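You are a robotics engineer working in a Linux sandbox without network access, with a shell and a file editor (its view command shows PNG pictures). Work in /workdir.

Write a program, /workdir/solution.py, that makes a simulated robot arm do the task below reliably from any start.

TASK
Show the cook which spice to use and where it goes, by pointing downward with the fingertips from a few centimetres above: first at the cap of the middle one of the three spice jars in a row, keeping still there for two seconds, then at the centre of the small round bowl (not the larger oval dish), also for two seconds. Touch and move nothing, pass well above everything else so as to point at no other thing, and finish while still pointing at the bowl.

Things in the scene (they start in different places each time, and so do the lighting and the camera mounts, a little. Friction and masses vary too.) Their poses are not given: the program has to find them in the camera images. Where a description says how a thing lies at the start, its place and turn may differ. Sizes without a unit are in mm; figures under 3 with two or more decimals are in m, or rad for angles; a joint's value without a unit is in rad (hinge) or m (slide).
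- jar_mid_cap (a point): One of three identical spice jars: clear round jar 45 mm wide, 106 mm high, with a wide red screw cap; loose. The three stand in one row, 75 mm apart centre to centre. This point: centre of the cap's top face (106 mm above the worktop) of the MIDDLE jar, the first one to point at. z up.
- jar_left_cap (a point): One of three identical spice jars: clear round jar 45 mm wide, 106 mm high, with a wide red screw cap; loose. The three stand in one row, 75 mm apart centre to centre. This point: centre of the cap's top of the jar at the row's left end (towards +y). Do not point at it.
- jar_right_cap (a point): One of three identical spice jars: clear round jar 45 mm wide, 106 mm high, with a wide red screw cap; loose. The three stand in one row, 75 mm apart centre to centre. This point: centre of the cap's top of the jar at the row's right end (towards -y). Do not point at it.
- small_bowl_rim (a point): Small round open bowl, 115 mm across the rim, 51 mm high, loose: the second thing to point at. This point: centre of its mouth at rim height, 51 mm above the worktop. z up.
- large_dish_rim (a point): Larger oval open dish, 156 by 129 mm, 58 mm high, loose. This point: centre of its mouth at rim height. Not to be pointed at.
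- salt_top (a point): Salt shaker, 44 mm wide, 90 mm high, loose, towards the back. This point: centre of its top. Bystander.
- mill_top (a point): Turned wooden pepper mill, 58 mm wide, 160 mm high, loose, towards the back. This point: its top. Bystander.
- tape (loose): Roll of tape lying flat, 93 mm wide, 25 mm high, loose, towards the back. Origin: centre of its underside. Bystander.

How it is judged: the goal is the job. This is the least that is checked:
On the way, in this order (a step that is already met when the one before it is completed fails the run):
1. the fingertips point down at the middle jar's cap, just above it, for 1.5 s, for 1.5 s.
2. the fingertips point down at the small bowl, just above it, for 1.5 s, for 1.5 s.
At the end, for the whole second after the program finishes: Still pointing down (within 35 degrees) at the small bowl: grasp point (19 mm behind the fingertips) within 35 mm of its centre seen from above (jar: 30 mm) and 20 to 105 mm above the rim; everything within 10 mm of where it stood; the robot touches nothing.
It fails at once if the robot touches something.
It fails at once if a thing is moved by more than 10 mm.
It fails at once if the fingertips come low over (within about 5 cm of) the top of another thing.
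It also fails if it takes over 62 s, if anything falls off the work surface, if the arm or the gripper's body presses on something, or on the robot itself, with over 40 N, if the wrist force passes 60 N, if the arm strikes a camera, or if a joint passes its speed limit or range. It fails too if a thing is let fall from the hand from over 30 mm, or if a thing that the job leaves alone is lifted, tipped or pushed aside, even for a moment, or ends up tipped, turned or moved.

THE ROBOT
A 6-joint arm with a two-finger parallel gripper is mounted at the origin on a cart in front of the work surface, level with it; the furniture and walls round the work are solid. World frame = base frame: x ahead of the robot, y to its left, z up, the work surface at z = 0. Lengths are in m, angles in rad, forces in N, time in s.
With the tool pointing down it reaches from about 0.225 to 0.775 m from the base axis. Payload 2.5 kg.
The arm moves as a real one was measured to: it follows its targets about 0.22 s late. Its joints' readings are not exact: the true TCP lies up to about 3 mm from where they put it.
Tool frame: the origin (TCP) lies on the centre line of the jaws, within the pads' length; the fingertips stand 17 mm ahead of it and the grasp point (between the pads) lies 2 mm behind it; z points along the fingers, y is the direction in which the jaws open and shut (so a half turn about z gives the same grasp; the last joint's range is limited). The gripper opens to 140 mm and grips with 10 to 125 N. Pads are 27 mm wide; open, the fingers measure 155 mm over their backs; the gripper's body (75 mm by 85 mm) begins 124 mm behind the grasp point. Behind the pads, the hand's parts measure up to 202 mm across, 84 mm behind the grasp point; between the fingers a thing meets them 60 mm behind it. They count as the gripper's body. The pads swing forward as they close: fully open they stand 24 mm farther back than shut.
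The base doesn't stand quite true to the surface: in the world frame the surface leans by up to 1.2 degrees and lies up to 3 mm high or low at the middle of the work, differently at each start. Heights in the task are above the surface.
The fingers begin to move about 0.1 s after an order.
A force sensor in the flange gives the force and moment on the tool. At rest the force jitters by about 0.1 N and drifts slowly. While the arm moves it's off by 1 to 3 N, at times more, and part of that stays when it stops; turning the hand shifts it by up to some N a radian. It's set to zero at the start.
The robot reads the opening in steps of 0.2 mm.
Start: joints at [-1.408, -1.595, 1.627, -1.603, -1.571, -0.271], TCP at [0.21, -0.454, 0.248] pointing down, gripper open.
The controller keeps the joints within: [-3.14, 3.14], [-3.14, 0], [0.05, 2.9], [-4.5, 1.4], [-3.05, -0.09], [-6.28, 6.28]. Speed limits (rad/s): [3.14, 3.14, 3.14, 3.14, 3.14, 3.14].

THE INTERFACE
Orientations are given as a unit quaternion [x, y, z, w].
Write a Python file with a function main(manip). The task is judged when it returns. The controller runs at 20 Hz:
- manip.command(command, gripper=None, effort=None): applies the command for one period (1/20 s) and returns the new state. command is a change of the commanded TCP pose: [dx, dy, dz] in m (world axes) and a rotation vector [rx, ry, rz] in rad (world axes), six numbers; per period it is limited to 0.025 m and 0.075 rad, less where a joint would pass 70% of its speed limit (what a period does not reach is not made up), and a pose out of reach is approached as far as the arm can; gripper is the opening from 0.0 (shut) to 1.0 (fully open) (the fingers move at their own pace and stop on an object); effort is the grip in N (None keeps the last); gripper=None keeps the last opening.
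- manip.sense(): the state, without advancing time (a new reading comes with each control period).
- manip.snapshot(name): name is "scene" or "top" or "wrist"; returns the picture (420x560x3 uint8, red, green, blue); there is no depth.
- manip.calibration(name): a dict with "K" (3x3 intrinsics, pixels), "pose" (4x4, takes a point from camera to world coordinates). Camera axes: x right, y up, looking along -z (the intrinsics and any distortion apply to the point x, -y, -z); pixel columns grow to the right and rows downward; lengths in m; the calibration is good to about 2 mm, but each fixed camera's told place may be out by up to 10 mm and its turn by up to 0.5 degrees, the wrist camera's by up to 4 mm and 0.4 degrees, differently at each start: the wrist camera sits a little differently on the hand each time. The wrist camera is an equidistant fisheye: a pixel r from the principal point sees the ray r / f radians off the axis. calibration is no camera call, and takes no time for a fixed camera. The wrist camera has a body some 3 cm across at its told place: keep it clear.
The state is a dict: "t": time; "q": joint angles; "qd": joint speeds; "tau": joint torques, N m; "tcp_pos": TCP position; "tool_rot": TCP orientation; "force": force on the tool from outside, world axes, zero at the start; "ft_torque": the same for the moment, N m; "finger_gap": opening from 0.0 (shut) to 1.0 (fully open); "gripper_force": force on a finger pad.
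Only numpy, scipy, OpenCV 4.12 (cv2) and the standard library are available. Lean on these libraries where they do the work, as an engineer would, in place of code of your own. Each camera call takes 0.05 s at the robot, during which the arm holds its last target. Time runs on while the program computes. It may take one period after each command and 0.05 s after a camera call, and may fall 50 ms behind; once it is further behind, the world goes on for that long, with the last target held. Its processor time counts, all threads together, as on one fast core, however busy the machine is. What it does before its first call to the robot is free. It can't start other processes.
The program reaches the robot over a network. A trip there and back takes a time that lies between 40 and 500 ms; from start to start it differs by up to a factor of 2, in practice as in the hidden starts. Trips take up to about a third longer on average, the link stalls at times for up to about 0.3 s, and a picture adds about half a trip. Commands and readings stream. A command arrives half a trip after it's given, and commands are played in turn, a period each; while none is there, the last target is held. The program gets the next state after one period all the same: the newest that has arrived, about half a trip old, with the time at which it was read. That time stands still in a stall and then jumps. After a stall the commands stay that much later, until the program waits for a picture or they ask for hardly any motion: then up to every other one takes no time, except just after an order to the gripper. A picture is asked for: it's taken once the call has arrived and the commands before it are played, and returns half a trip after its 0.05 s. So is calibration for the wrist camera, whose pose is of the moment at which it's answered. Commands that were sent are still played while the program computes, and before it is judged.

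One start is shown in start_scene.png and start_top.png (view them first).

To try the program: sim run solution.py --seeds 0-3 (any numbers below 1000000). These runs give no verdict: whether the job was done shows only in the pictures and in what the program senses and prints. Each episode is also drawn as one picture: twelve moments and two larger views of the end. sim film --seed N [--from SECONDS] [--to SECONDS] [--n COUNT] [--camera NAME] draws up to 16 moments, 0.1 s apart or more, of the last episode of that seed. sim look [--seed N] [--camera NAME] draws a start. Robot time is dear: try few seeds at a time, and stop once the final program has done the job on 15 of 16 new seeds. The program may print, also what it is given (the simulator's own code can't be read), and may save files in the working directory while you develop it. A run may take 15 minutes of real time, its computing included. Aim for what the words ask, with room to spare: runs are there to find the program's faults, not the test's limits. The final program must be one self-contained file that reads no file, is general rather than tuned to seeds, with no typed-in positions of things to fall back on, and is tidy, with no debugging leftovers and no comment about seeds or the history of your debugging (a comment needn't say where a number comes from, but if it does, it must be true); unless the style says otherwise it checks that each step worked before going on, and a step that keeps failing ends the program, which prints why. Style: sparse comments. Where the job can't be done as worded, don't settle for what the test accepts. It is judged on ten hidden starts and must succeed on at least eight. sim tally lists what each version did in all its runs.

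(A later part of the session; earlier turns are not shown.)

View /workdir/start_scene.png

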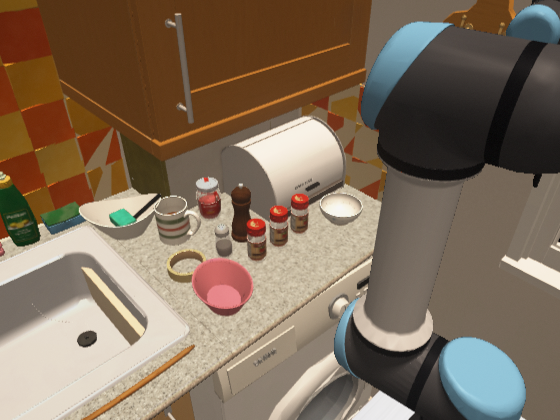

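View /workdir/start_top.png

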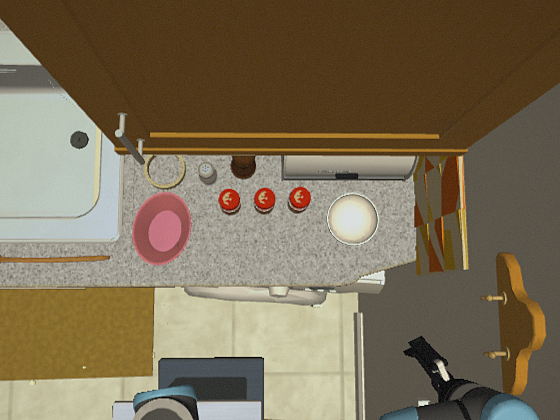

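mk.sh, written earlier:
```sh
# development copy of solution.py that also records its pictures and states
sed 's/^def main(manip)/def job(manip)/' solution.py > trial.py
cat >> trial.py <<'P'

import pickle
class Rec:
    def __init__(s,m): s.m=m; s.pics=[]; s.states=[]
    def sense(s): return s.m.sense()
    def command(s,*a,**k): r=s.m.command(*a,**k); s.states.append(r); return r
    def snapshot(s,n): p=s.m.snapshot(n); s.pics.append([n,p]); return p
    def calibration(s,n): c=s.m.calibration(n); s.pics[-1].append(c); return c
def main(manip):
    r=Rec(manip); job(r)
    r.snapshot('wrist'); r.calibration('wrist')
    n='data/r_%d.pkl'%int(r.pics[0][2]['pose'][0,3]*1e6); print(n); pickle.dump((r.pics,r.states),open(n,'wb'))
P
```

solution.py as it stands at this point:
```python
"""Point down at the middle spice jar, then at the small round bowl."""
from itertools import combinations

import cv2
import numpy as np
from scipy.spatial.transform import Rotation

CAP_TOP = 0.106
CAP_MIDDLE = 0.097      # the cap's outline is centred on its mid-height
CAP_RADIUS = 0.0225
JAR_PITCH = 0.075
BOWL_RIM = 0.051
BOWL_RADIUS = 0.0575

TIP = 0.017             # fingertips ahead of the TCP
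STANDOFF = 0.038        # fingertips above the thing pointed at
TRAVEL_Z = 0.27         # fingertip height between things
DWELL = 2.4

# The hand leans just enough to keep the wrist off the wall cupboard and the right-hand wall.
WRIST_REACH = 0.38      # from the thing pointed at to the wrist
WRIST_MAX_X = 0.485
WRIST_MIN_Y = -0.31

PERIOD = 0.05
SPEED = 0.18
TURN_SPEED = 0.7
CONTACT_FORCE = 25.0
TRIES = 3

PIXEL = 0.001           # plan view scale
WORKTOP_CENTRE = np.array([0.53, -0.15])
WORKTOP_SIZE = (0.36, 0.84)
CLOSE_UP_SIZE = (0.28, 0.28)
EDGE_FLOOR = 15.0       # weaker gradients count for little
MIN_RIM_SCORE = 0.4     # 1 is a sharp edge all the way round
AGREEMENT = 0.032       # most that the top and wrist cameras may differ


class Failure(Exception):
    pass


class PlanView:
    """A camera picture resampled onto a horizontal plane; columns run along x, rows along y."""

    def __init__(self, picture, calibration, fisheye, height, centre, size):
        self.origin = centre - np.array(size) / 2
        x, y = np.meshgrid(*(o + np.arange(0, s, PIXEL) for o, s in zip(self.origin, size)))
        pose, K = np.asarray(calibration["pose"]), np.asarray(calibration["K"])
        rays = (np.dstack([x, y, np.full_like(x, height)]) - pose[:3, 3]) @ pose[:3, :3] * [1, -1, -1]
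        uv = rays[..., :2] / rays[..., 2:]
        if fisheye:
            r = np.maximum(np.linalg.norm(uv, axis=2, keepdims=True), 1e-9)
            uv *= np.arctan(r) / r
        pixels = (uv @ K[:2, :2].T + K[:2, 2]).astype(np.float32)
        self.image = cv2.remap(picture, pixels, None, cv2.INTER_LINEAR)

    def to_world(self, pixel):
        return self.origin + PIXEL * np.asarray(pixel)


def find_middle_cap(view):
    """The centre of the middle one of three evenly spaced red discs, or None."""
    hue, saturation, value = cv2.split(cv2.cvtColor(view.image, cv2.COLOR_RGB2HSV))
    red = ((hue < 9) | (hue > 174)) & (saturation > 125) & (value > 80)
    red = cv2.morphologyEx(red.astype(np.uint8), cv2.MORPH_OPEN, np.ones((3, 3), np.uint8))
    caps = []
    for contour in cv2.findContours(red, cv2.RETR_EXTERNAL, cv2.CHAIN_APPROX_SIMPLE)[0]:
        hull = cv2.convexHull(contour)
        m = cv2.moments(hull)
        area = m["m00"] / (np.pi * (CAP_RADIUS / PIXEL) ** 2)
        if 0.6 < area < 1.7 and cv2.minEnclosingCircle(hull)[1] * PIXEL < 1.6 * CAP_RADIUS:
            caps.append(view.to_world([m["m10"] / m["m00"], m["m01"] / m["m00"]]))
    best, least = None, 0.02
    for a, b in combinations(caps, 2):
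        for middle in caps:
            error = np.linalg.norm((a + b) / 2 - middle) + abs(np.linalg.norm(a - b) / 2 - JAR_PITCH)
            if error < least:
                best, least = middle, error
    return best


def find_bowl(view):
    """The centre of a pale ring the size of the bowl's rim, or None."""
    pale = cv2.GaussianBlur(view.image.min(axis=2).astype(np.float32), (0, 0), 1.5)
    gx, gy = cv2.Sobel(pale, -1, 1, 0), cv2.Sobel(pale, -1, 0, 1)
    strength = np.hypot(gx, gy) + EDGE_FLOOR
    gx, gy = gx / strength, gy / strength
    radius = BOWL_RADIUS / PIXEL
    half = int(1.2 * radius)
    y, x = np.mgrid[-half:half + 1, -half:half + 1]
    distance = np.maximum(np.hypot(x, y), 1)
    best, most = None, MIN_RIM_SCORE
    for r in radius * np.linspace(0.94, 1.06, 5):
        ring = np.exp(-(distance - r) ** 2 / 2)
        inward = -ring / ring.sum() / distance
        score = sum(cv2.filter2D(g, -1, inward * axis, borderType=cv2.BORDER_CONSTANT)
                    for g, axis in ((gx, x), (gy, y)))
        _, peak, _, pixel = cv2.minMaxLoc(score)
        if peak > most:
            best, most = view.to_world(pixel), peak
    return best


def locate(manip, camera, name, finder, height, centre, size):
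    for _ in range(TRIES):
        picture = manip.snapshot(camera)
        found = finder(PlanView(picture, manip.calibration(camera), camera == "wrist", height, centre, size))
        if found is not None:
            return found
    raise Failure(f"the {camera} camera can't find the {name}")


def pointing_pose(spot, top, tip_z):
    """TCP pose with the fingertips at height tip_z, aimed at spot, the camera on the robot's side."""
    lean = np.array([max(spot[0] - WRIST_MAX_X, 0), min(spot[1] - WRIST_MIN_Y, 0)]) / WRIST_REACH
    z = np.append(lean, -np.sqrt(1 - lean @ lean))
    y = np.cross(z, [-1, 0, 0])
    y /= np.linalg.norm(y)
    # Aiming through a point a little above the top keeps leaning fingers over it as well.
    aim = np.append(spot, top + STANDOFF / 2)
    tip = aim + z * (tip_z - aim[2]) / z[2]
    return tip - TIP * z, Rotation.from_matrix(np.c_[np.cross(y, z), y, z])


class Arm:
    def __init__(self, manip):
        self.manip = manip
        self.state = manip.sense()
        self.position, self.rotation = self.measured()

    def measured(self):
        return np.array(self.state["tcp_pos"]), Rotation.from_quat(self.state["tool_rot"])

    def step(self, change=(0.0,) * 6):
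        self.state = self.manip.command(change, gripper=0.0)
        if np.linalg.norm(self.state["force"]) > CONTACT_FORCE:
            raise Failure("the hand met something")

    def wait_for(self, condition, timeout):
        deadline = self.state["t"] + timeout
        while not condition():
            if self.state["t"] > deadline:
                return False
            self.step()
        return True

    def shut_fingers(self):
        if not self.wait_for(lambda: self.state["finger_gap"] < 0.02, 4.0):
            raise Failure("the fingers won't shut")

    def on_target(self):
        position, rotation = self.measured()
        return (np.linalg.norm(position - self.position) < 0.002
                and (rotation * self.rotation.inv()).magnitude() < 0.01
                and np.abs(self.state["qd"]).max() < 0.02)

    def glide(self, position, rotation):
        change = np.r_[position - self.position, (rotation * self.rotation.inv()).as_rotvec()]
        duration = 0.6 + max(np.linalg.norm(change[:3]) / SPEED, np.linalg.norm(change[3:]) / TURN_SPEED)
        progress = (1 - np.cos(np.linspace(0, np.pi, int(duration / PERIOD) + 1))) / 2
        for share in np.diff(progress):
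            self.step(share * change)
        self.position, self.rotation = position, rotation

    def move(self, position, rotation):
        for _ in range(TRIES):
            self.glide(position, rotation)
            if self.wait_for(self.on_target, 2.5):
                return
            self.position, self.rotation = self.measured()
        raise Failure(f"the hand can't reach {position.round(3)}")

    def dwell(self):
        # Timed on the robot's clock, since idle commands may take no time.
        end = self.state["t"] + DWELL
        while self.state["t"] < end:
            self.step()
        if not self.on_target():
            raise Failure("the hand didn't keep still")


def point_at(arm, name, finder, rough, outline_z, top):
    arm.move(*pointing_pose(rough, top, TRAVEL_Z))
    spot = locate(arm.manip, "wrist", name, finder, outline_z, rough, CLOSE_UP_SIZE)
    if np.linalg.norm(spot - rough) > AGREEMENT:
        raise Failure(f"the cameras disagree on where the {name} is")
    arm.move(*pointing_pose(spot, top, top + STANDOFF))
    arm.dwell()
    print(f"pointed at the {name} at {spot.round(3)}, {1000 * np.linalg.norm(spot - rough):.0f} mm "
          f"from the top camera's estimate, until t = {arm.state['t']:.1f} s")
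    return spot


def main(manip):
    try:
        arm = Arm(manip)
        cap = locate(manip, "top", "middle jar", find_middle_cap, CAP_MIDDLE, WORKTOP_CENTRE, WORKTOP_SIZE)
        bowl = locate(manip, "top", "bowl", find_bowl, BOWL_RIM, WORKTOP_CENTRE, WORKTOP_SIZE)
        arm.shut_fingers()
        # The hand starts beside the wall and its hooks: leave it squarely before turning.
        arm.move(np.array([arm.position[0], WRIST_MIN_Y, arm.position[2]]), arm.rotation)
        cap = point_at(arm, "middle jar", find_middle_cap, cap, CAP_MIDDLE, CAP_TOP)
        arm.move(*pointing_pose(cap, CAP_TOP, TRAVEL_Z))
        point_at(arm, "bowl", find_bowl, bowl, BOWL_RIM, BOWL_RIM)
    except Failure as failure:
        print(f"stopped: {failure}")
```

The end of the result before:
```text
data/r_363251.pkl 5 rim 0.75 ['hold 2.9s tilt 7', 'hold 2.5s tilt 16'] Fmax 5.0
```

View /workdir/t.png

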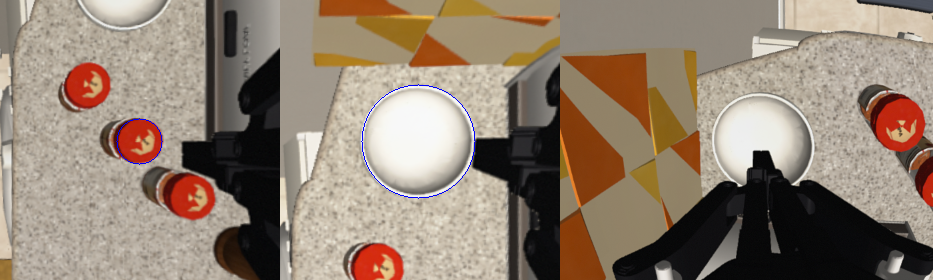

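```bash
cd /workdir; python3 - <<'E'
s=open('solution.py').read()
s=s.replace('''def find_middle_cap(view):
    """The centre of the middle one of three evenly spaced red discs, or None."""
''','''def find_caps(view):
    """The centres of the red discs the size of a cap."""
''')
s=s.replace('''    best, least = None, 0.02
''','''    return caps


def find_middle_cap(view):
    """The centre of the middle one of three evenly spaced caps, or None."""
    caps = find_caps(view)
    best, least = None, 0.02
''')
s=s.replace('''def find_bowl(view):''','''def find_nearest_cap(view):
    return min(find_caps(view), key=lambda cap: np.linalg.norm(cap - view.centre), default=None)


def find_bowl(view):''')
s=s.replace("        self.origin = centre","        self.centre = centre\n        self.origin = centre")
s=s.replace('point_at(arm, "middle jar", find_middle_cap','point_at(arm, "middle jar", find_nearest_cap')
s=s.replace('''    aim = np.append(spot, top + STANDOFF / 2)
    tip = aim + z * (tip_z - aim[2]) / z[2]
''','''    setback = lean * (tip_z - top - STANDOFF / 2) / z[2]
    tip = np.append(spot + np.clip(setback, -MAX_SETBACK, MAX_SETBACK), tip_z)
''')
s=s.replace("WRIST_MIN_Y = -0.31\n","WRIST_MIN_Y = -0.31\nMAX_SETBACK = 0.04      # keeps raised, leaning fingertips away from the neighbours\n")
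open('solution.py','w').write(s)
E
python3 clear.py | tail -6; sh mk.sh; rm data/r_*; sim run trial.py --seeds 20,22,24,32 || true
```

```text
[ 0.57 -0.06] [0.56 0.06] [(0.06, 'body', 'cup'), (0.037, 'body', 'cup'), (0.037, 'body', 'cup'), (0.038, 'body', 'handle'), (0.032, 'w3', 'handle')] [-0.15 -1.5   1.98 -2.25 -1.54  2.99] tilt [np.float64(13.0), np.float64(11.0)]
[ 0.57 -0.23] [ 0.56  -0.435] [(0.06, 'body', 'cup'), (0.037, 'body', 'cup'), (0.037, 'body', 'cup'), (0.06, 'body', 'cup'), (0.03, 'knuckle', 'wall')] [-0.8  -1.25  1.78 -2.48 -1.66  2.29] tilt [np.float64(13.0), np.float64(23.0)]
[ 0.45 -0.23] [ 0.47  -0.435] [(0.066, 'cam', 'rack'), (0.112, 'w2', 'cup'), (0.112, 'w2', 'cup'), (0.058, 'knuckle', 'rack'), (0.03, 'knuckle', 'wall')] [-0.83 -1.31  1.81 -2.31 -1.8   2.29] tilt [np.float64(0.0), np.float64(19.0)]
[ 0.45 -0.06] [0.45 0.13] [(0.066, 'cam', 'rack'), (0.112, 'w2', 'cup'), (0.112, 'w2', 'cup'), (0.08, 'w3', 'handle'), (0.099, 'w2', 'handle')] [-0.01 -1.6   2.   -1.98 -1.57  3.14] tilt [np.float64(0.0), np.float64(0.0)]
[ 0.5  -0.15] [ 0.5  -0.33] [(0.066, 'cam', 'rack'), (0.072, 'body', 'cup'), (0.072, 'body', 'cup'), (0.059, 'w1', 'rack'), (0.051, 'w1', 'rack')] [-0.8  -1.33  1.73 -2.03 -1.58  2.34] tilt [np.float64(2.0), np.float64(4.0)]
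[ 0.5  -0.15] [0.485 0.05 ] [(0.066, 'cam', 'rack'), (0.072, 'body', 'cup'), (0.072, 'body', 'cup'), (0.045, 'w3', 'handle'), (0.045, 'w2', 'handle')] [-0.17 -1.55  1.96 -1.98 -1.57  2.97] tilt [np.float64(2.0), np.float64(0.0)]
seed 20: ran (23.28 s, 0.12 s of it while the program computed)
  peaks (forces smoothed over 0.04 s; joint_speed as a share of its limit): {'wrist_N': 0.63, 'joint_speed': 0.38}
  printed:
    pointed at the middle jar at [ 0.502 -0.217], 13 mm from the top camera's estimate, until t = 12.4 s
    pointed at the bowl at [ 0.541 -0.402], 15 mm from the top camera's estimate, until t = 21.4 s
    data/r_370288.pkl
seed 22: ran (23.28 s, 0.14 s of it while the program computed)
  peaks (forces smoothed over 0.04 s; joint_speed as a share of its limit): {'wrist_N': 0.64, 'joint_speed': 0.4}
  printed:
    pointed at the middle jar at [ 0.511 -0.127], 10 mm from the top camera's estimate, until t = 12.4 s
    pointed at the bowl at [0.537 0.053], 8 mm from the top camera's estimate, until t = 21.4 s
    data/r_392458.pkl
seed 24: ran (24.22 s, 0.12 s of it while the program computed)
  peaks (forces smoothed over 0.04 s; joint_speed as a share of its limit): {'wrist_N': 0.47, 'joint_speed': 0.38}
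  printed:
    pointed at the middle jar at [ 0.492 -0.229], 15 mm from the top camera's estimate, until t = 12.8 s
    pointed at the bowl at [ 0.534 -0.431], 17 mm from the top camera's estimate, until t = 22.1 s
    data/r_360896.pkl
seed 32: ran (23.0 s, 0.12 s of it while the program computed)
  peaks (forces smoothed over 0.04 s; joint_speed as a share of its limit): {'wrist_N': 0.46, 'joint_speed': 0.39}
  printed:
    pointed at the middle jar at [ 0.538 -0.188], 18 mm from the top camera's estimate, until t = 12.2 s
    pointed at the bowl at [ 0.496 -0.017], 19 mm from the top camera's estimate, until t = 21.1 s
    data/r_361683.pkl
seed 20 drawn, picture: /workdir/pics/film_7_20.png
seed 22 drawn, picture: /workdir/pics/film_7_22.png
seed 24 drawn, picture: /workdir/pics/film_7_24.png
seed 32 drawn, picture: /workdir/pics/film_7_32.png
4 run
```

```bash
cd /workdir; python3 show.py data/r_370288.pkl data/r_392458.pkl data/r_360896.pkl data/r_361683.pkl; sim film --seed 22 --from 7 --to 22 --n 12 --camera scene; sim tally
```

View /workdir/t.png

View /workdir/pics/film_7_22.png

```text
data/r_370288.pkl 5 rim 0.69 ['hold 3.0s tilt 2', 'hold 2.6s tilt 16'] Fmax 12.5
data/r_392458.pkl 5 rim 0.68 ['hold 3.0s tilt 4', 'hold 2.5s tilt 8'] Fmax 4.9
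data/r_360896.pkl 5 rim 0.71 ['hold 3.0s tilt 1', 'hold 2.5s tilt 20'] Fmax 5.7
data/r_361683.pkl 5 rim 0.74 ['hold 3.0s tilt 8', 'hold 2.5s tilt 2'] Fmax 5.4
picture: /workdir/pics/part_0_22.png
version 1, probe.py: 2 runs, on seeds 1-2; peak wrist force 0 N, highest fall 0 mm, largest shift of a thing to be left alone 0 mm
version 2, trial.py: 1 runs, on seeds 2; peak wrist force 1 N, highest fall 0 mm, largest shift of a thing to be left alone 0 mm
version 3, trial.py: 4 runs, on seeds 20,22,24,32; peak wrist force 1 N, highest fall 0 mm, largest shift of a thing to be left alone 0 mm
The program as it stands hasn't run.
```

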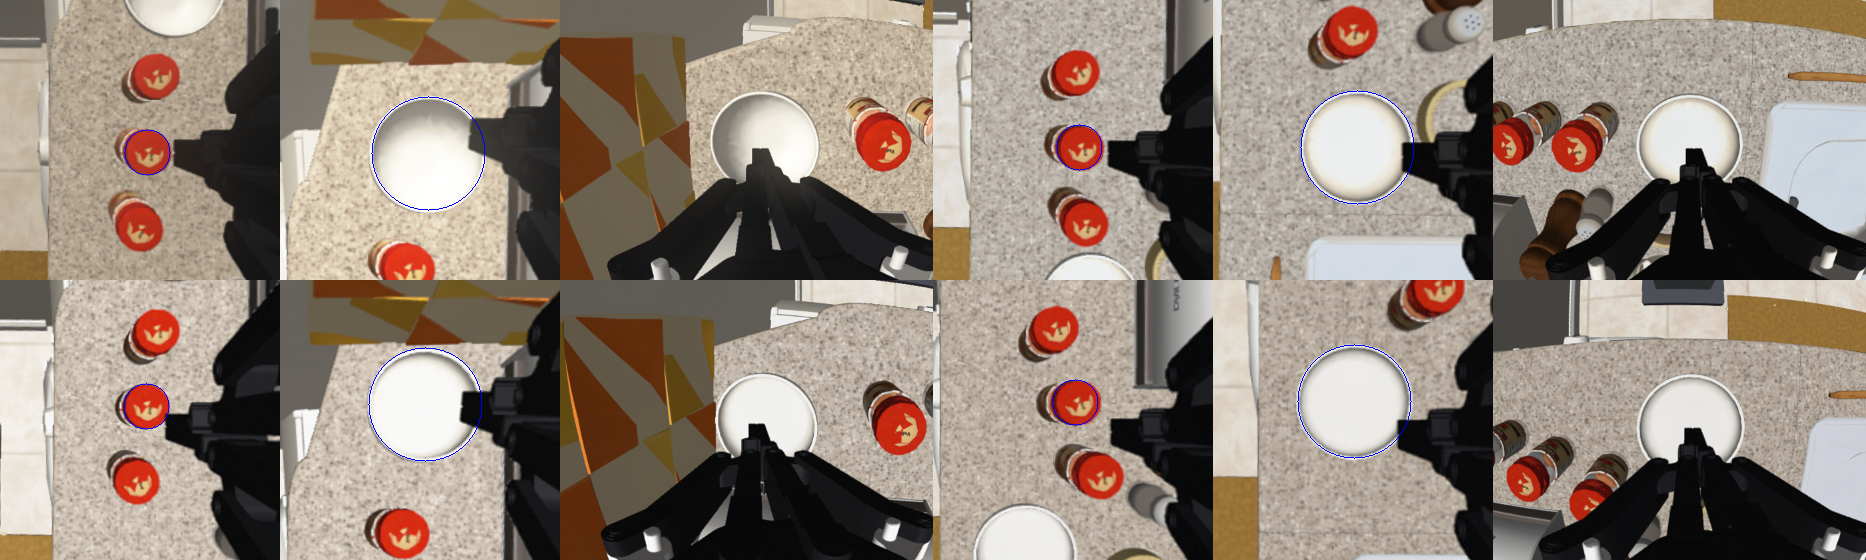

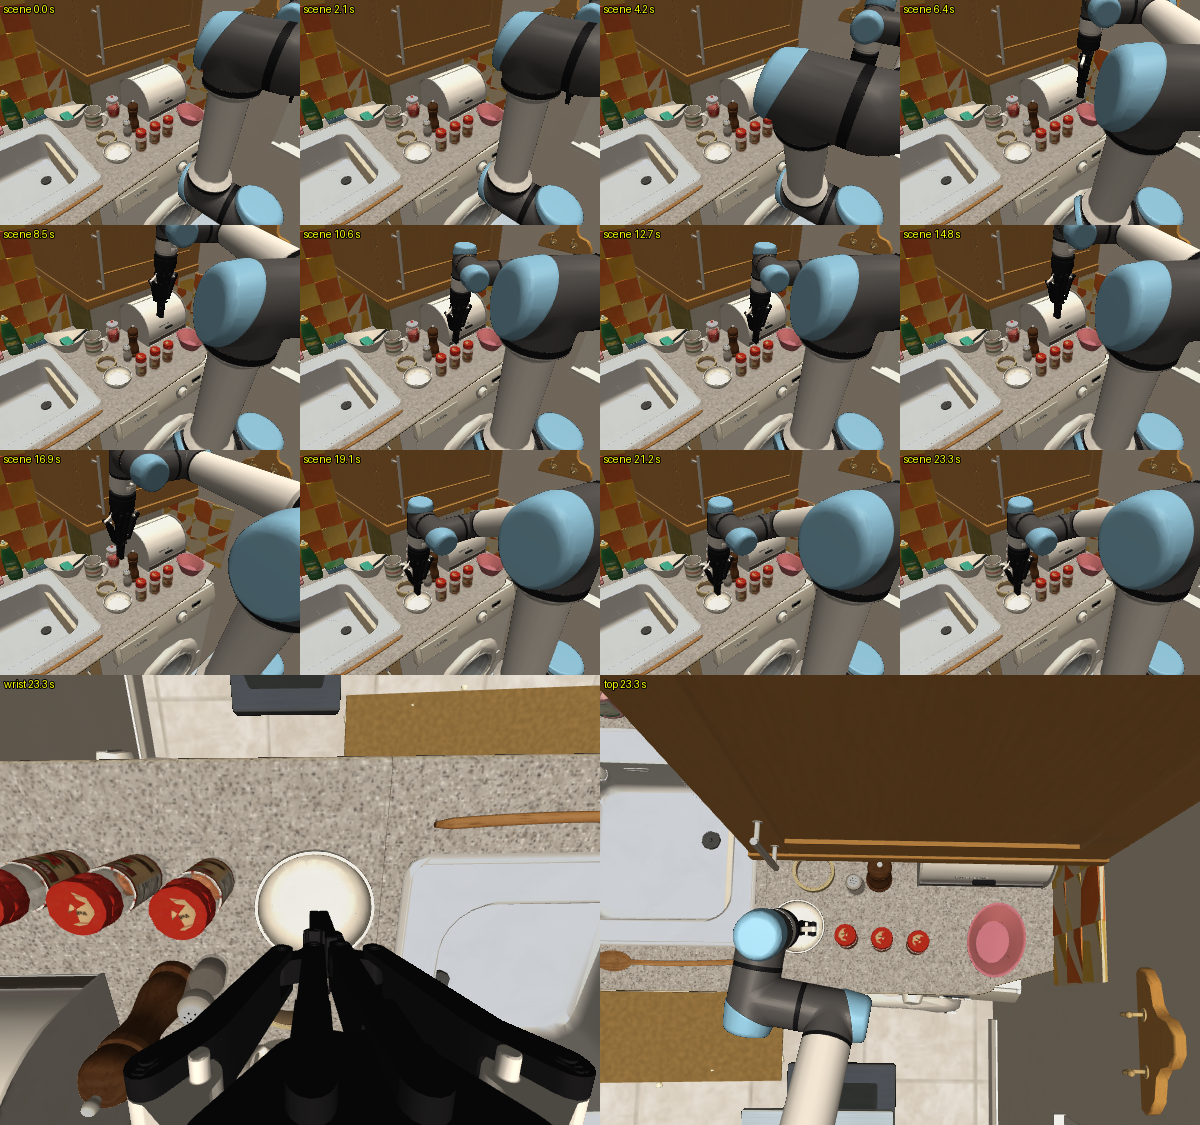

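```bash
cd /workdir; cat > chk.py <<'E'
import cv2,numpy as np,pickle,glob,solution as S
from scipy.spatial.transform import Rotation as R
np.set_printoptions(precision=1,suppress=True,linewidth=200)
for f in glob.glob('data/r_*'):
    pics,st=pickle.load(open(f,'rb'));s=st[-1]
    top=S.find_bowl(S.PlanView(*pics[1][1:],False,.051,S.WORKTOP_CENTRE,S.WORKTOP_SIZE))
    a,b=[S.find_bowl(S.PlanView(*p[1:],True,.051,top,S.CLOSE_UP_SIZE)) for p in pics[-2:]]
    g=s['tcp_pos']-.002*R.from_quat(s['tool_rot']).apply([0,0,1])
    print(f,'top-hover',(top-a)*1e3,'close-hover',(b-a)*1e3,'grasp-close',(g[:2]-b)*1e3,round((g[2]-.051)*1e3))
    F=np.array([np.linalg.norm(x['force']) for x in st]);print(F[::12],st[F.argmax()]['t'])
E
python3 chk.py
```

```text
data/r_360896.pkl top-hover [-5. 16.] close-hover [1. 0.] grasp-close [-6.1 12.5] 56
[0.3 0.1 0.2 0.5 0.9 0.5 0.9 1.6 1.8 2.8 4.4 4.5 4.3 4.3 5.5 4.2 4.2 4.1 4.4 4.3 4.  5.3 4.8 4.8 4.9 4.1 4.5 5.1 5.  4.7 4.5 4.6 4.4 4.5] 18.55
data/r_370288.pkl top-hover [ -8. -13.] close-hover [-1.  0.] grasp-close [-4.7  9.4] 56
[ 0.3  0.3  0.2  0.5  1.3  0.9  0.3  2.1  5.   8.6 10.1 11.7 11.3 11.3 12.1 11.8 11.5 11.6 11.5 11.3 11.8 12.  11.5 10.9 11.2 10.6 10.8 10.2 10.5 10.5 10.5 10.4 10.7] 13.4333
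data/r_361683.pkl top-hover [-1. 19.] close-hover [1. 1.] grasp-close [-2.1 -1. ] 57
[0.1 0.1 0.9 0.8 0.4 0.8 1.2 1.9 4.  3.  4.7 4.4 4.5 4.6 4.4 4.7 4.8 4.7 4.8 4.5 4.4 4.7 3.7 3.4 4.3 4.  4.5 4.7 4.1 4.1 4.  3.9 4.2] 8.4833
data/r_392458.pkl top-hover [-4. -7.] close-hover [1. 0.] grasp-close [-6.2  0. ] 57
[0.1 0.2 0.4 1.  0.5 0.4 0.5 0.3 1.9 2.8 3.7 3.6 3.8 4.1 3.9 3.9 4.  3.7 3.8 3.8 3.1 4.6 3.4 4.2 3.6 3.6 3.6 3.5 3.5 3.9 4.1 3.8 3.9] 9.1667
```

```bash
cd /workdir; sed -i 's/^CONTACT_FORCE = 25.0/CONTACT_FORCE = 32.0    # turning the hand alone can shift the reading by over 10 N/; s/^AGREEMENT = 0.032 /AGREEMENT = 0.036 /' solution.py; cat solution.py; sim run solution.py --seeds 100-107
```

```text
"""Point down at the middle spice jar, then at the small round bowl."""
from itertools import combinations

import cv2
import numpy as np
from scipy.spatial.transform import Rotation

CAP_TOP = 0.106
CAP_MIDDLE = 0.097      # the cap's outline is centred on its mid-height
CAP_RADIUS = 0.0225
JAR_PITCH = 0.075
BOWL_RIM = 0.051
BOWL_RADIUS = 0.0575

TIP = 0.017             # fingertips ahead of the TCP
STANDOFF = 0.038        # fingertips above the thing pointed at
TRAVEL_Z = 0.27         # fingertip height between things
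DWELL = 2.4

# The hand leans just enough to keep the wrist off the wall cupboard and the right-hand wall.
WRIST_REACH = 0.38      # from the thing pointed at to the wrist
WRIST_MAX_X = 0.485
WRIST_MIN_Y = -0.31
MAX_SETBACK = 0.04      # keeps raised, leaning fingertips away from the neighbours

PERIOD = 0.05
SPEED = 0.18
TURN_SPEED = 0.7
CONTACT_FORCE = 32.0    # turning the hand alone can shift the reading by over 10 N
TRIES = 3

PIXEL = 0.001           # plan view scale
WORKTOP_CENTRE = np.array([0.53, -0.15])
WORKTOP_SIZE = (0.36, 0.84)
CLOSE_UP_SIZE = (0.28, 0.28)
EDGE_FLOOR = 15.0       # weaker gradients count for little
MIN_RIM_SCORE = 0.4     # 1 is a sharp edge all the way round
AGREEMENT = 0.036       # most that the top and wrist cameras may differ


class Failure(Exception):
    pass


class PlanView:
    """A camera picture resampled onto a horizontal plane; columns run along x, rows along y."""

    def __init__(self, picture, calibration, fisheye, height, centre, size):
        self.centre = centre
        self.origin = centre - np.array(size) / 2
        x, y = np.meshgrid(*(o + np.arange(0, s, PIXEL) for o, s in zip(self.origin, size)))
        pose, K = np.asarray(calibration["pose"]), np.asarray(calibration["K"])
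        rays = (np.dstack([x, y, np.full_like(x, height)]) - pose[:3, 3]) @ pose[:3, :3] * [1, -1, -1]
        uv = rays[..., :2] / rays[..., 2:]
        if fisheye:
            r = np.maximum(np.linalg.norm(uv, axis=2, keepdims=True), 1e-9)
            uv *= np.arctan(r) / r
        pixels = (uv @ K[:2, :2].T + K[:2, 2]).astype(np.float32)
        self.image = cv2.remap(picture, pixels, None, cv2.INTER_LINEAR)

    def to_world(self, pixel):
        return self.origin + PIXEL * np.asarray(pixel)


def find_caps(view):
    """The centres of the red discs the size of a cap."""
    hue, saturation, value = cv2.split(cv2.cvtColor(view.image, cv2.COLOR_RGB2HSV))
    red = ((hue < 9) | (hue > 174)) & (saturation > 125) & (value > 80)
    red = cv2.morphologyEx(red.astype(np.uint8), cv2.MORPH_OPEN, np.ones((3, 3), np.uint8))
    caps = []
    for contour in cv2.findContours(red, cv2.RETR_EXTERNAL, cv2.CHAIN_APPROX_SIMPLE)[0]:
        hull = cv2.convexHull(contour)
        m = cv2.moments(hull)
        area = m["m00"] / (np.pi * (CAP_RADIUS / PIXEL) ** 2)
        if 0.6 < area < 1.7 and cv2.minEnclosingCircle(hull)[1] * PIXEL < 1.6 * CAP_RADIUS:
            caps.append(view.to_world([m["m10"] / m["m00"], m["m01"] / m["m00"]]))
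    return caps


def find_middle_cap(view):
    """The centre of the middle one of three evenly spaced caps, or None."""
    caps = find_caps(view)
    best, least = None, 0.02
    for a, b in combinations(caps, 2):
        for middle in caps:
            error = np.linalg.norm((a + b) / 2 - middle) + abs(np.linalg.norm(a - b) / 2 - JAR_PITCH)
            if error < least:
                best, least = middle, error
    return best


def find_nearest_cap(view):
    return min(find_caps(view), key=lambda cap: np.linalg.norm(cap - view.centre), default=None)


def find_bowl(view):
    """The centre of a pale ring the size of the bowl's rim, or None."""
    pale = cv2.GaussianBlur(view.image.min(axis=2).astype(np.float32), (0, 0), 1.5)
    gx, gy = cv2.Sobel(pale, -1, 1, 0), cv2.Sobel(pale, -1, 0, 1)
    strength = np.hypot(gx, gy) + EDGE_FLOOR
    gx, gy = gx / strength, gy / strength
    radius = BOWL_RADIUS / PIXEL
    half = int(1.2 * radius)
    y, x = np.mgrid[-half:half + 1, -half:half + 1]
    distance = np.maximum(np.hypot(x, y), 1)
    best, most = None, MIN_RIM_SCORE
    for r in radius * np.linspace(0.94, 1.06, 5):
        ring = np.exp(-(distance - r) ** 2 / 2)
        inward = -ring / ring.sum() / distance
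        score = sum(cv2.filter2D(g, -1, inward * axis, borderType=cv2.BORDER_CONSTANT)
                    for g, axis in ((gx, x), (gy, y)))
        _, peak, _, pixel = cv2.minMaxLoc(score)
        if peak > most:
            best, most = view.to_world(pixel), peak
    return best


def locate(manip, camera, name, finder, height, centre, size):
    for _ in range(TRIES):
        picture = manip.snapshot(camera)
        found = finder(PlanView(picture, manip.calibration(camera), camera == "wrist", height, centre, size))
        if found is not None:
            return found
    raise Failure(f"the {camera} camera can't find the {name}")


def pointing_pose(spot, top, tip_z):
    """TCP pose with the fingertips at height tip_z, aimed at spot, the camera on the robot's side."""
    lean = np.array([max(spot[0] - WRIST_MAX_X, 0), min(spot[1] - WRIST_MIN_Y, 0)]) / WRIST_REACH
    z = np.append(lean, -np.sqrt(1 - lean @ lean))
    y = np.cross(z, [-1, 0, 0])
    y /= np.linalg.norm(y)
    # Aiming through a point a little above the top keeps leaning fingers over it as well.
    setback = lean * (tip_z - top - STANDOFF / 2) / z[2]
    tip = np.append(spot + np.clip(setback, -MAX_SETBACK, MAX_SETBACK), tip_z)
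    return tip - TIP * z, Rotation.from_matrix(np.c_[np.cross(y, z), y, z])


class Arm:
    def __init__(self, manip):
        self.manip = manip
        self.state = manip.sense()
        self.position, self.rotation = self.measured()

    def measured(self):
        return np.array(self.state["tcp_pos"]), Rotation.from_quat(self.state["tool_rot"])

    def step(self, change=(0.0,) * 6):
        self.state = self.manip.command(change, gripper=0.0)
        if np.linalg.norm(self.state["force"]) > CONTACT_FORCE:
            raise Failure("the hand met something")

    def wait_for(self, condition, timeout):
        deadline = self.state["t"] + timeout
        while not condition():
            if self.state["t"] > deadline:
                return False
            self.step()
        return True

    def shut_fingers(self):
        if not self.wait_for(lambda: self.state["finger_gap"] < 0.02, 4.0):
            raise Failure("the fingers won't shut")

    def on_target(self):
        position, rotation = self.measured()
        return (np.linalg.norm(position - self.position) < 0.002
                and (rotation * self.rotation.inv()).magnitude() < 0.01
                and np.abs(self.state["qd"]).max() < 0.02)

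    def glide(self, position, rotation):
        change = np.r_[position - self.position, (rotation * self.rotation.inv()).as_rotvec()]
        duration = 0.6 + max(np.linalg.norm(change[:3]) / SPEED, np.linalg.norm(change[3:]) / TURN_SPEED)
        progress = (1 - np.cos(np.linspace(0, np.pi, int(duration / PERIOD) + 1))) / 2
        for share in np.diff(progress):
            self.step(share * change)
        self.position, self.rotation = position, rotation

    def move(self, position, rotation):
        for _ in range(TRIES):
            self.glide(position, rotation)
            if self.wait_for(self.on_target, 2.5):
                return
            self.position, self.rotation = self.measured()
        raise Failure(f"the hand can't reach {position.round(3)}")

    def dwell(self):
        # Timed on the robot's clock, since idle commands may take no time.
        end = self.state["t"] + DWELL
        while self.state["t"] < end:
            self.step()
        if not self.on_target():
            raise Failure("the hand didn't keep still")


def point_at(arm, name, finder, rough, outline_z, top):
    arm.move(*pointing_pose(rough, top, TRAVEL_Z))
    spot = locate(arm.manip, "wrist", name, finder, outline_z, rough, CLOSE_UP_SIZE)
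    if np.linalg.norm(spot - rough) > AGREEMENT:
        raise Failure(f"the cameras disagree on where the {name} is")
    arm.move(*pointing_pose(spot, top, top + STANDOFF))
    arm.dwell()
    print(f"pointed at the {name} at {spot.round(3)}, {1000 * np.linalg.norm(spot - rough):.0f} mm "
          f"from the top camera's estimate, until t = {arm.state['t']:.1f} s")
    return spot


def main(manip):
    try:
        arm = Arm(manip)
        cap = locate(manip, "top", "middle jar", find_middle_cap, CAP_MIDDLE, WORKTOP_CENTRE, WORKTOP_SIZE)
        bowl = locate(manip, "top", "bowl", find_bowl, BOWL_RIM, WORKTOP_CENTRE, WORKTOP_SIZE)
        arm.shut_fingers()
        # The hand starts beside the wall and its hooks: leave it squarely before turning.
        arm.move(np.array([arm.position[0], WRIST_MIN_Y, arm.position[2]]), arm.rotation)
        cap = point_at(arm, "middle jar", find_nearest_cap, cap, CAP_MIDDLE, CAP_TOP)
        arm.move(*pointing_pose(cap, CAP_TOP, TRAVEL_Z))
        point_at(arm, "bowl", find_bowl, bowl, BOWL_RIM, BOWL_RIM)
    except Failure as failure:
        print(f"stopped: {failure}")
seed 100: ran (23.22 s, 0.12 s of it while the program computed)
  peaks (forces smoothed over 0.04 s; joint_speed as a share of its limit): {'wrist_N': 0.48, 'joint_speed': 0.38}
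  printed:
    pointed at the middle jar at [ 0.522 -0.21 ], 19 mm from the top camera's estimate, until t = 12.3 s
    pointed at the bowl at [0.52 0.06], 20 mm from the top camera's estimate, until t = 21.7 s
seed 101: ran (23.71 s, 0.12 s of it while the program computed)
  peaks (forces smoothed over 0.04 s; joint_speed as a share of its limit): {'wrist_N': 0.68, 'joint_speed': 0.39}
  printed:
    pointed at the middle jar at [ 0.48  -0.169], 7 mm from the top camera's estimate, until t = 12.9 s
    pointed at the bowl at [0.554 0.008], 7 mm from the top camera's estimate, until t = 22.2 s
seed 102: ran (23.54 s, 0.13 s of it while the program computed)
  peaks (forces smoothed over 0.04 s; joint_speed as a share of its limit): {'wrist_N': 0.48, 'joint_speed': 0.4}
  printed:
    pointed at the middle jar at [ 0.458 -0.146], 11 mm from the top camera's estimate, until t = 12.6 s
    pointed at the bowl at [0.52  0.047], 11 mm from the top camera's estimate, until t = 22.0 s
seed 103: ran (23.88 s, 0.12 s of it while the program computed)
  peaks (forces smoothed over 0.04 s; joint_speed as a share of its limit): {'wrist_N': 0.82, 'joint_speed': 0.41}
  printed:
    pointed at the middle jar at [ 0.538 -0.127], 14 mm from the top camera's estimate, until t = 12.9 s
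    pointed at the bowl at [ 0.527 -0.393], 16 mm from the top camera's estimate, until t = 22.3 s
seed 104: ran (22.82 s, 0.12 s of it while the program computed)
  peaks (forces smoothed over 0.04 s; joint_speed as a share of its limit): {'wrist_N': 0.47, 'joint_speed': 0.39}
  printed:
    pointed at the middle jar at [ 0.556 -0.182], 15 mm from the top camera's estimate, until t = 12.3 s
    pointed at the bowl at [ 0.513 -0.388], 15 mm from the top camera's estimate, until t = 21.2 s
seed 105: ran (21.86 s, 0.13 s of it while the program computed)
  peaks (forces smoothed over 0.04 s; joint_speed as a share of its limit): {'wrist_N': 0.46, 'joint_speed': 0.42}
  printed:
    pointed at the middle jar at [ 0.583 -0.078], 9 mm from the top camera's estimate, until t = 11.7 s
    pointed at the bowl at [ 0.54  -0.272], 9 mm from the top camera's estimate, until t = 20.4 s
seed 106: ran (22.61 s, 0.12 s of it while the program computed)
  peaks (forces smoothed over 0.04 s; joint_speed as a share of its limit): {'wrist_N': 0.5, 'joint_speed': 0.4}
  printed:
    pointed at the middle jar at [ 0.512 -0.145], 9 mm from the top camera's estimate, until t = 12.1 s
    pointed at the bowl at [ 0.499 -0.403], 7 mm from the top camera's estimate, until t = 21.1 s
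seed 107: ran (22.55 s, 0.12 s of it while the program computed)
  peaks (forces smoothed over 0.04 s; joint_speed as a share of its limit): {'wrist_N': 0.45, 'joint_speed': 0.38}
  printed:
    pointed at the middle jar at [ 0.518 -0.211], 12 mm from the top camera's estimate, until t = 11.9 s
    pointed at the bowl at [0.478 0.055], 13 mm from the top camera's estimate, until t = 21.1 s
seed 100 drawn, picture: /workdir/pics/film_15_100.png
seed 101 drawn, picture: /workdir/pics/film_15_101.png
seed 102 drawn, picture: /workdir/pics/film_15_102.png
seed 103 drawn, picture: /workdir/pics/film_15_103.png
seed 104 drawn, picture: /workdir/pics/film_15_104.png
seed 105 drawn, picture: /workdir/pics/film_15_105.png
seed 106 drawn, picture: /workdir/pics/film_15_106.png
seed 107 drawn, picture: /workdir/pics/film_15_107.png
8 run
```

```bash
cd /workdir; sed -i 's/^for c,b in .*/for c,b in [((.583,-.078),(.54,-.272)),((.6,-.05),(.58,.05)),((.6,-.2),(.58,-.43))]:/' clear.py; python3 clear.py | tail -3; sim film --seed 105 --from 8 --to 13 --n 4 --camera wrist;  sim film --seed 105 --from 8 --to 13 --n 4 --camera scene
```

View /workdir/pics/film_15_105.png

```text
[ 0.583 -0.078] [ 0.54  -0.272] [(0.058, 'body', 'cup'), (0.03, 'body', 'cup'), (0.03, 'body', 'cup'), (0.058, 'body', 'cup'), (0.059, 'body', 'cup')] [-0.75 -1.37  1.79 -2.1  -1.47  2.4 ] tilt [np.float64(15.0), np.float64(8.0)]
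[ 0.6  -0.05] [0.58 0.05] [(0.045, 'knuckle', 'handle'), (0.022, 'body', 'cup'), (0.022, 'body', 'cup'), (0.027, 'body', 'handle'), (0.024, 'body', 'handle')] [-0.17 -1.49  2.   -2.32 -1.53  2.98] tilt [np.float64(18.0), np.float64(14.0)]
[ 0.6 -0.2] [ 0.58 -0.43] [(0.047, 'fing', 'cup'), (0.013, 'fing', 'bin'), (0.013, 'fing', 'bin'), (0.047, 'fing', 'cup'), (0.031, 'fing', 'bin')] [-0.8  -1.24  1.78 -2.52 -1.61  2.29] tilt [np.float64(18.0), np.float64(24.0)]
picture: /workdir/pics/part_1_105.png
picture: /workdir/pics/part_2_105.png
```

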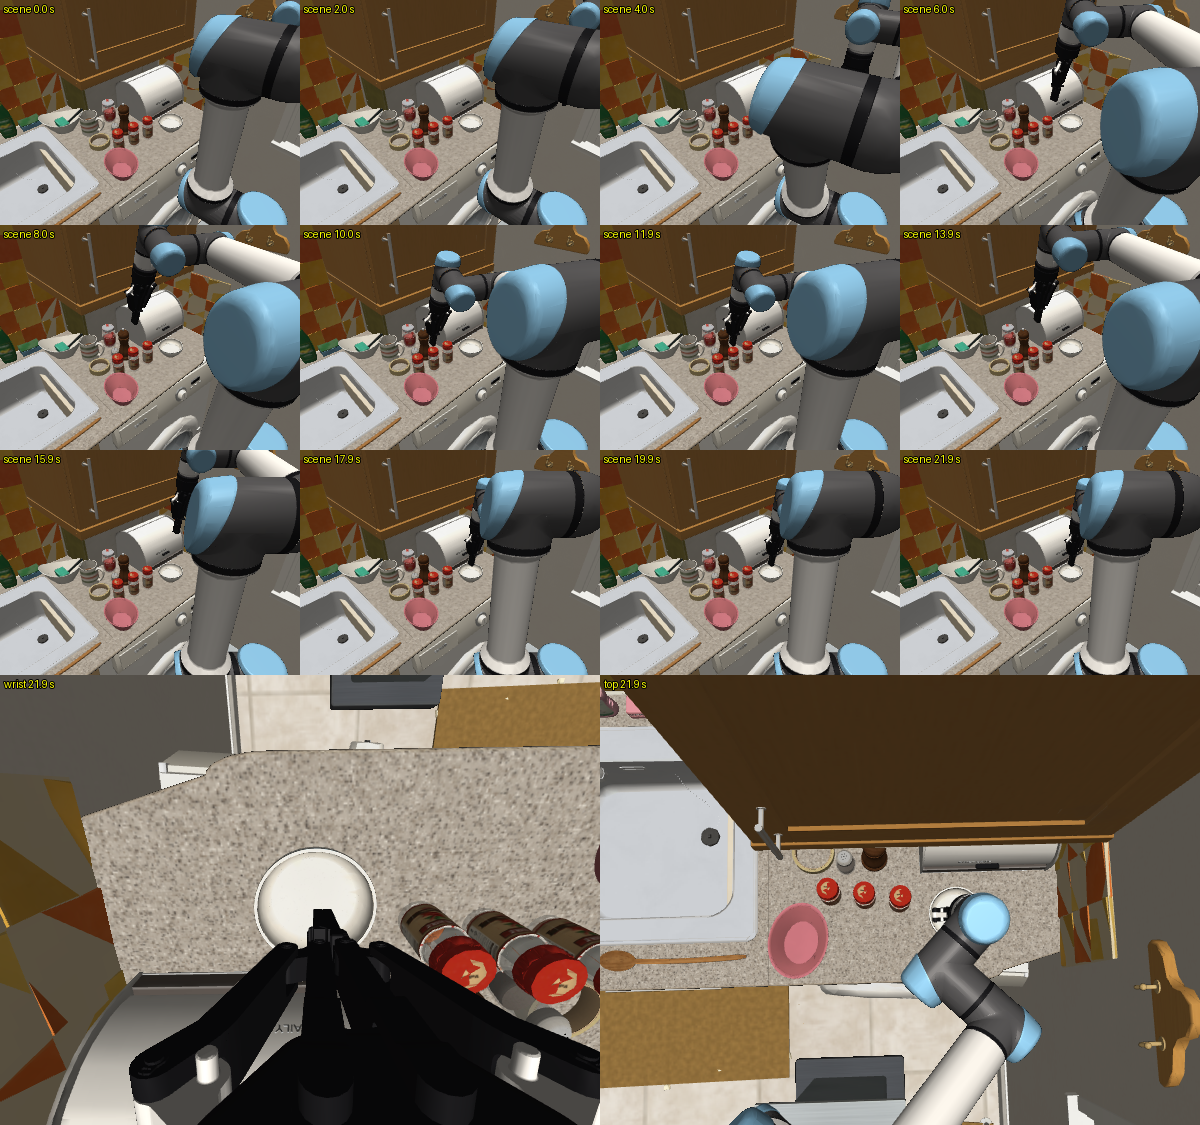

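```bash
cd /workdir; sim run solution.py --seeds 108-115 | grep -v drawn; sim tally; python3 - <<'E'
import cv2,numpy as np,glob,subprocess
T=[]
for s in range(100,116):
    I=cv2.imread(sorted(glob.glob(f'pics/film_*_{s}.png'))[-1])
    j=cv2.resize(I[225+20:450-30,600+70:600+220],None,fx=1.6,fy=1.6,interpolation=cv2.INTER_CUBIC)[:280]
    T.append(np.hstack([j,I[750:1030,200:440]]))
cv2.imwrite('t.png',np.vstack([np.hstack(T[k:k+4]) for k in range(0,16,4)]))
E
```

View /workdir/t.png

```text
seed 108: ran (21.74 s, 0.12 s of it while the program computed)
  peaks (forces smoothed over 0.04 s; joint_speed as a share of its limit): {'wrist_N': 0.54, 'joint_speed': 0.38}
  printed:
    pointed at the middle jar at [ 0.548 -0.187], 10 mm from the top camera's estimate, until t = 11.7 s
    pointed at the bowl at [ 0.523 -0.383], 9 mm from the top camera's estimate, until t = 20.3 s
seed 109: ran (22.57 s, 0.12 s of it while the program computed)
  peaks (forces smoothed over 0.04 s; joint_speed as a share of its limit): {'wrist_N': 0.47, 'joint_speed': 0.39}
  printed:
    pointed at the middle jar at [ 0.533 -0.156], 22 mm from the top camera's estimate, until t = 12.2 s
    pointed at the bowl at [ 0.499 -0.372], 23 mm from the top camera's estimate, until t = 21.1 s
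seed 110: ran (22.25 s, 0.12 s of it while the program computed)
  peaks (forces smoothed over 0.04 s; joint_speed as a share of its limit): {'wrist_N': 0.46, 'joint_speed': 0.41}
  printed:
    pointed at the middle jar at [ 0.528 -0.122], 21 mm from the top camera's estimate, until t = 11.9 s
    pointed at the bowl at [0.483 0.069], 22 mm from the top camera's estimate, until t = 20.8 s
seed 111: ran (23.27 s, 0.12 s of it while the program computed)
  peaks (forces smoothed over 0.04 s; joint_speed as a share of its limit): {'wrist_N': 0.46, 'joint_speed': 0.39}
  printed:
    pointed at the middle jar at [ 0.493 -0.174], 15 mm from the top camera's estimate, until t = 12.5 s
    pointed at the bowl at [ 0.497 -0.418], 15 mm from the top camera's estimate, until t = 21.8 s
seed 112: ran (21.99 s, 0.12 s of it while the program computed)
  peaks (forces smoothed over 0.04 s; joint_speed as a share of its limit): {'wrist_N': 0.56, 'joint_speed': 0.4}
  printed:
    pointed at the middle jar at [ 0.486 -0.152], 8 mm from the top camera's estimate, until t = 11.7 s
    pointed at the bowl at [ 0.498 -0.374], 9 mm from the top camera's estimate, until t = 20.5 s
seed 113: ran (22.92 s, 0.12 s of it while the program computed)
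  peaks (forces smoothed over 0.04 s; joint_speed as a share of its limit): {'wrist_N': 0.88, 'joint_speed': 0.4}
  printed:
    pointed at the middle jar at [ 0.46  -0.132], 8 mm from the top camera's estimate, until t = 12.5 s
    pointed at the bowl at [ 0.544 -0.289], 7 mm from the top camera's estimate, until t = 21.4 s
seed 114: ran (22.36 s, 0.12 s of it while the program computed)
  peaks (forces smoothed over 0.04 s; joint_speed as a share of its limit): {'wrist_N': 0.46, 'joint_speed': 0.38}
  printed:
    pointed at the middle jar at [ 0.558 -0.192], 19 mm from the top camera's estimate, until t = 12.1 s
    pointed at the bowl at [ 0.532 -0.39 ], 18 mm from the top camera's estimate, until t = 20.9 s
seed 115: ran (22.07 s, 0.12 s of it while the program computed)
  peaks (forces smoothed over 0.04 s; joint_speed as a share of its limit): {'wrist_N': 0.46, 'joint_speed': 0.39}
  printed:
    pointed at the middle jar at [ 0.465 -0.176], 4 mm from the top camera's estimate, until t = 11.8 s
    pointed at the bowl at [0.54  0.018], 5 mm from the top camera's estimate, until t = 20.6 s
8 run
version 1, probe.py: 2 runs, on seeds 1-2; peak wrist force 0 N, highest fall 0 mm, largest shift of a thing to be left alone 0 mm
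version 2, trial.py: 1 runs, on seeds 2; peak wrist force 1 N, highest fall 0 mm, largest shift of a thing to be left alone 0 mm
version 3, trial.py: 4 runs, on seeds 20,22,24,32; peak wrist force 1 N, highest fall 0 mm, largest shift of a thing to be left alone 0 mm
version 4, solution.py as it stands: 16 runs, on seeds 100-115; peak wrist force 1 N, highest fall 0 mm, largest shift of a thing to be left alone 0 mm
```

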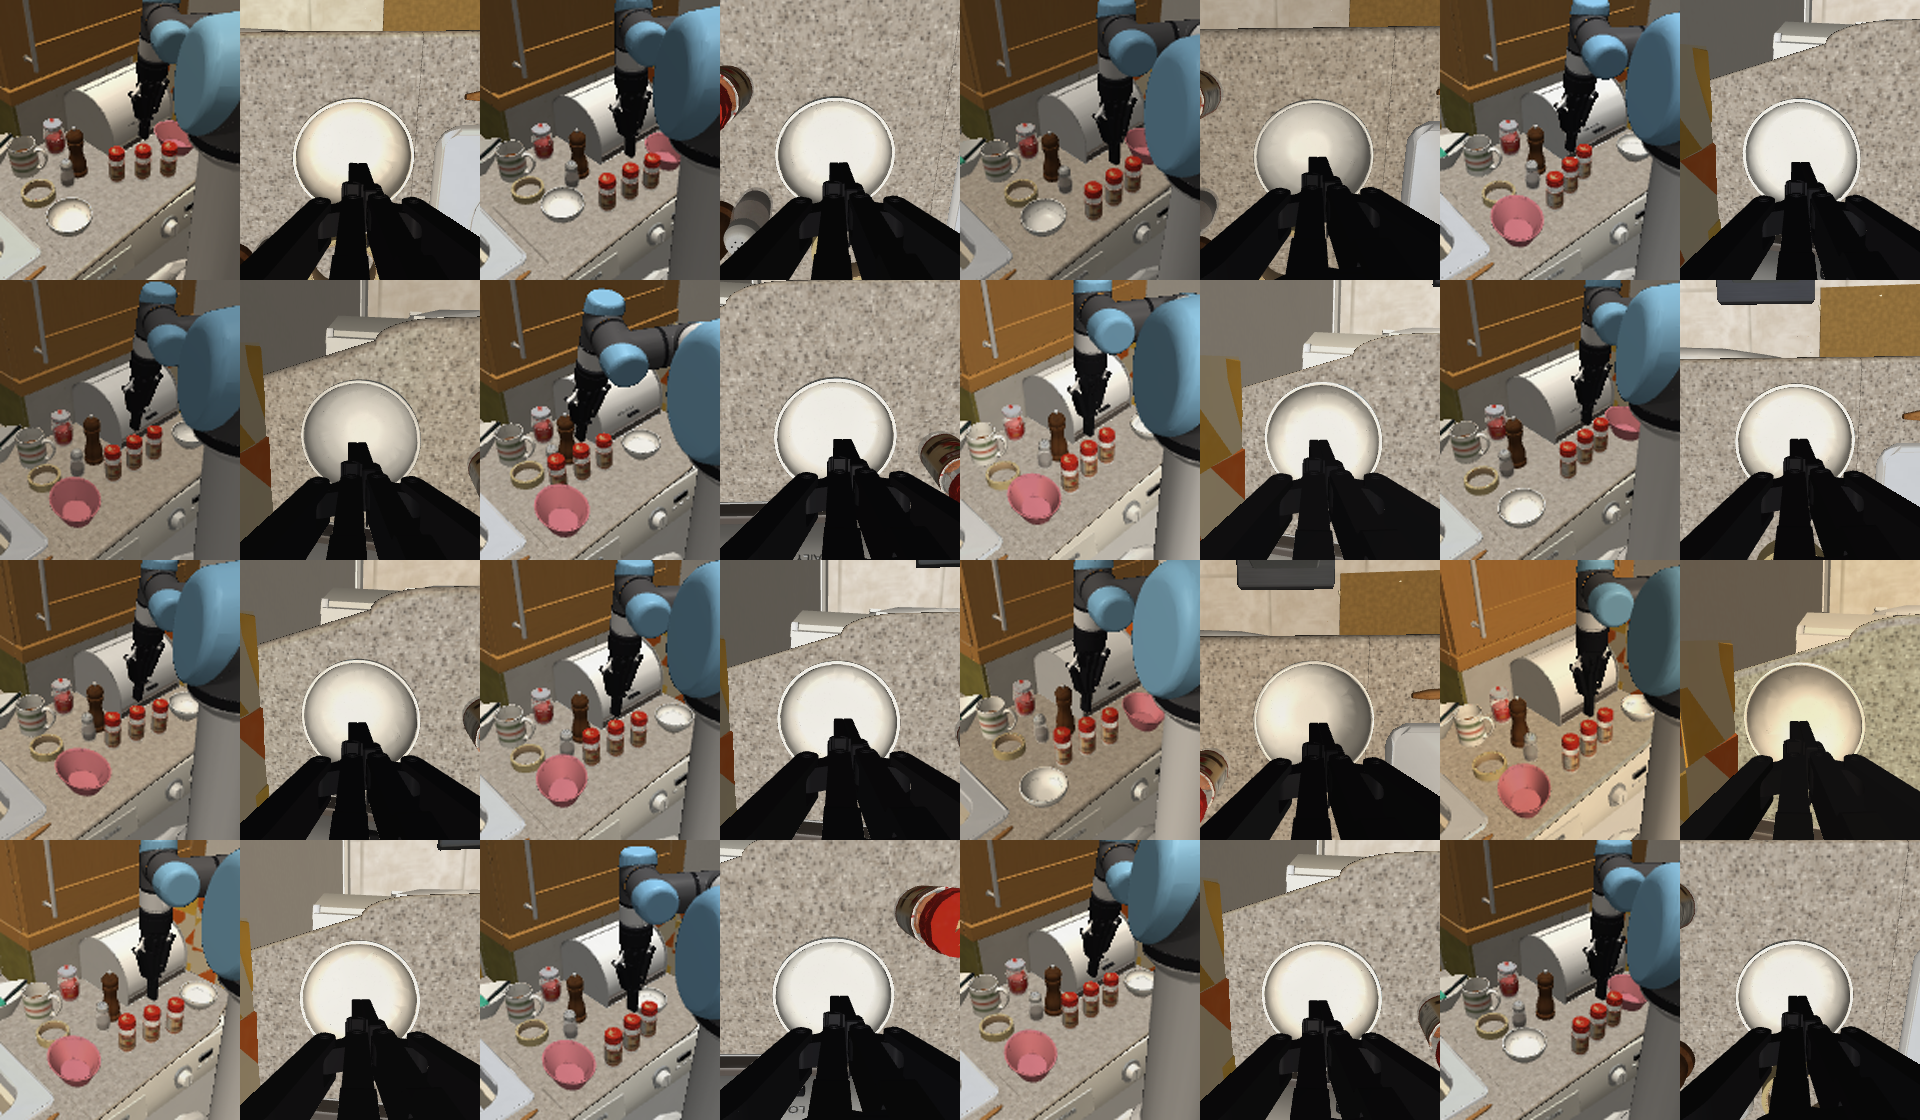

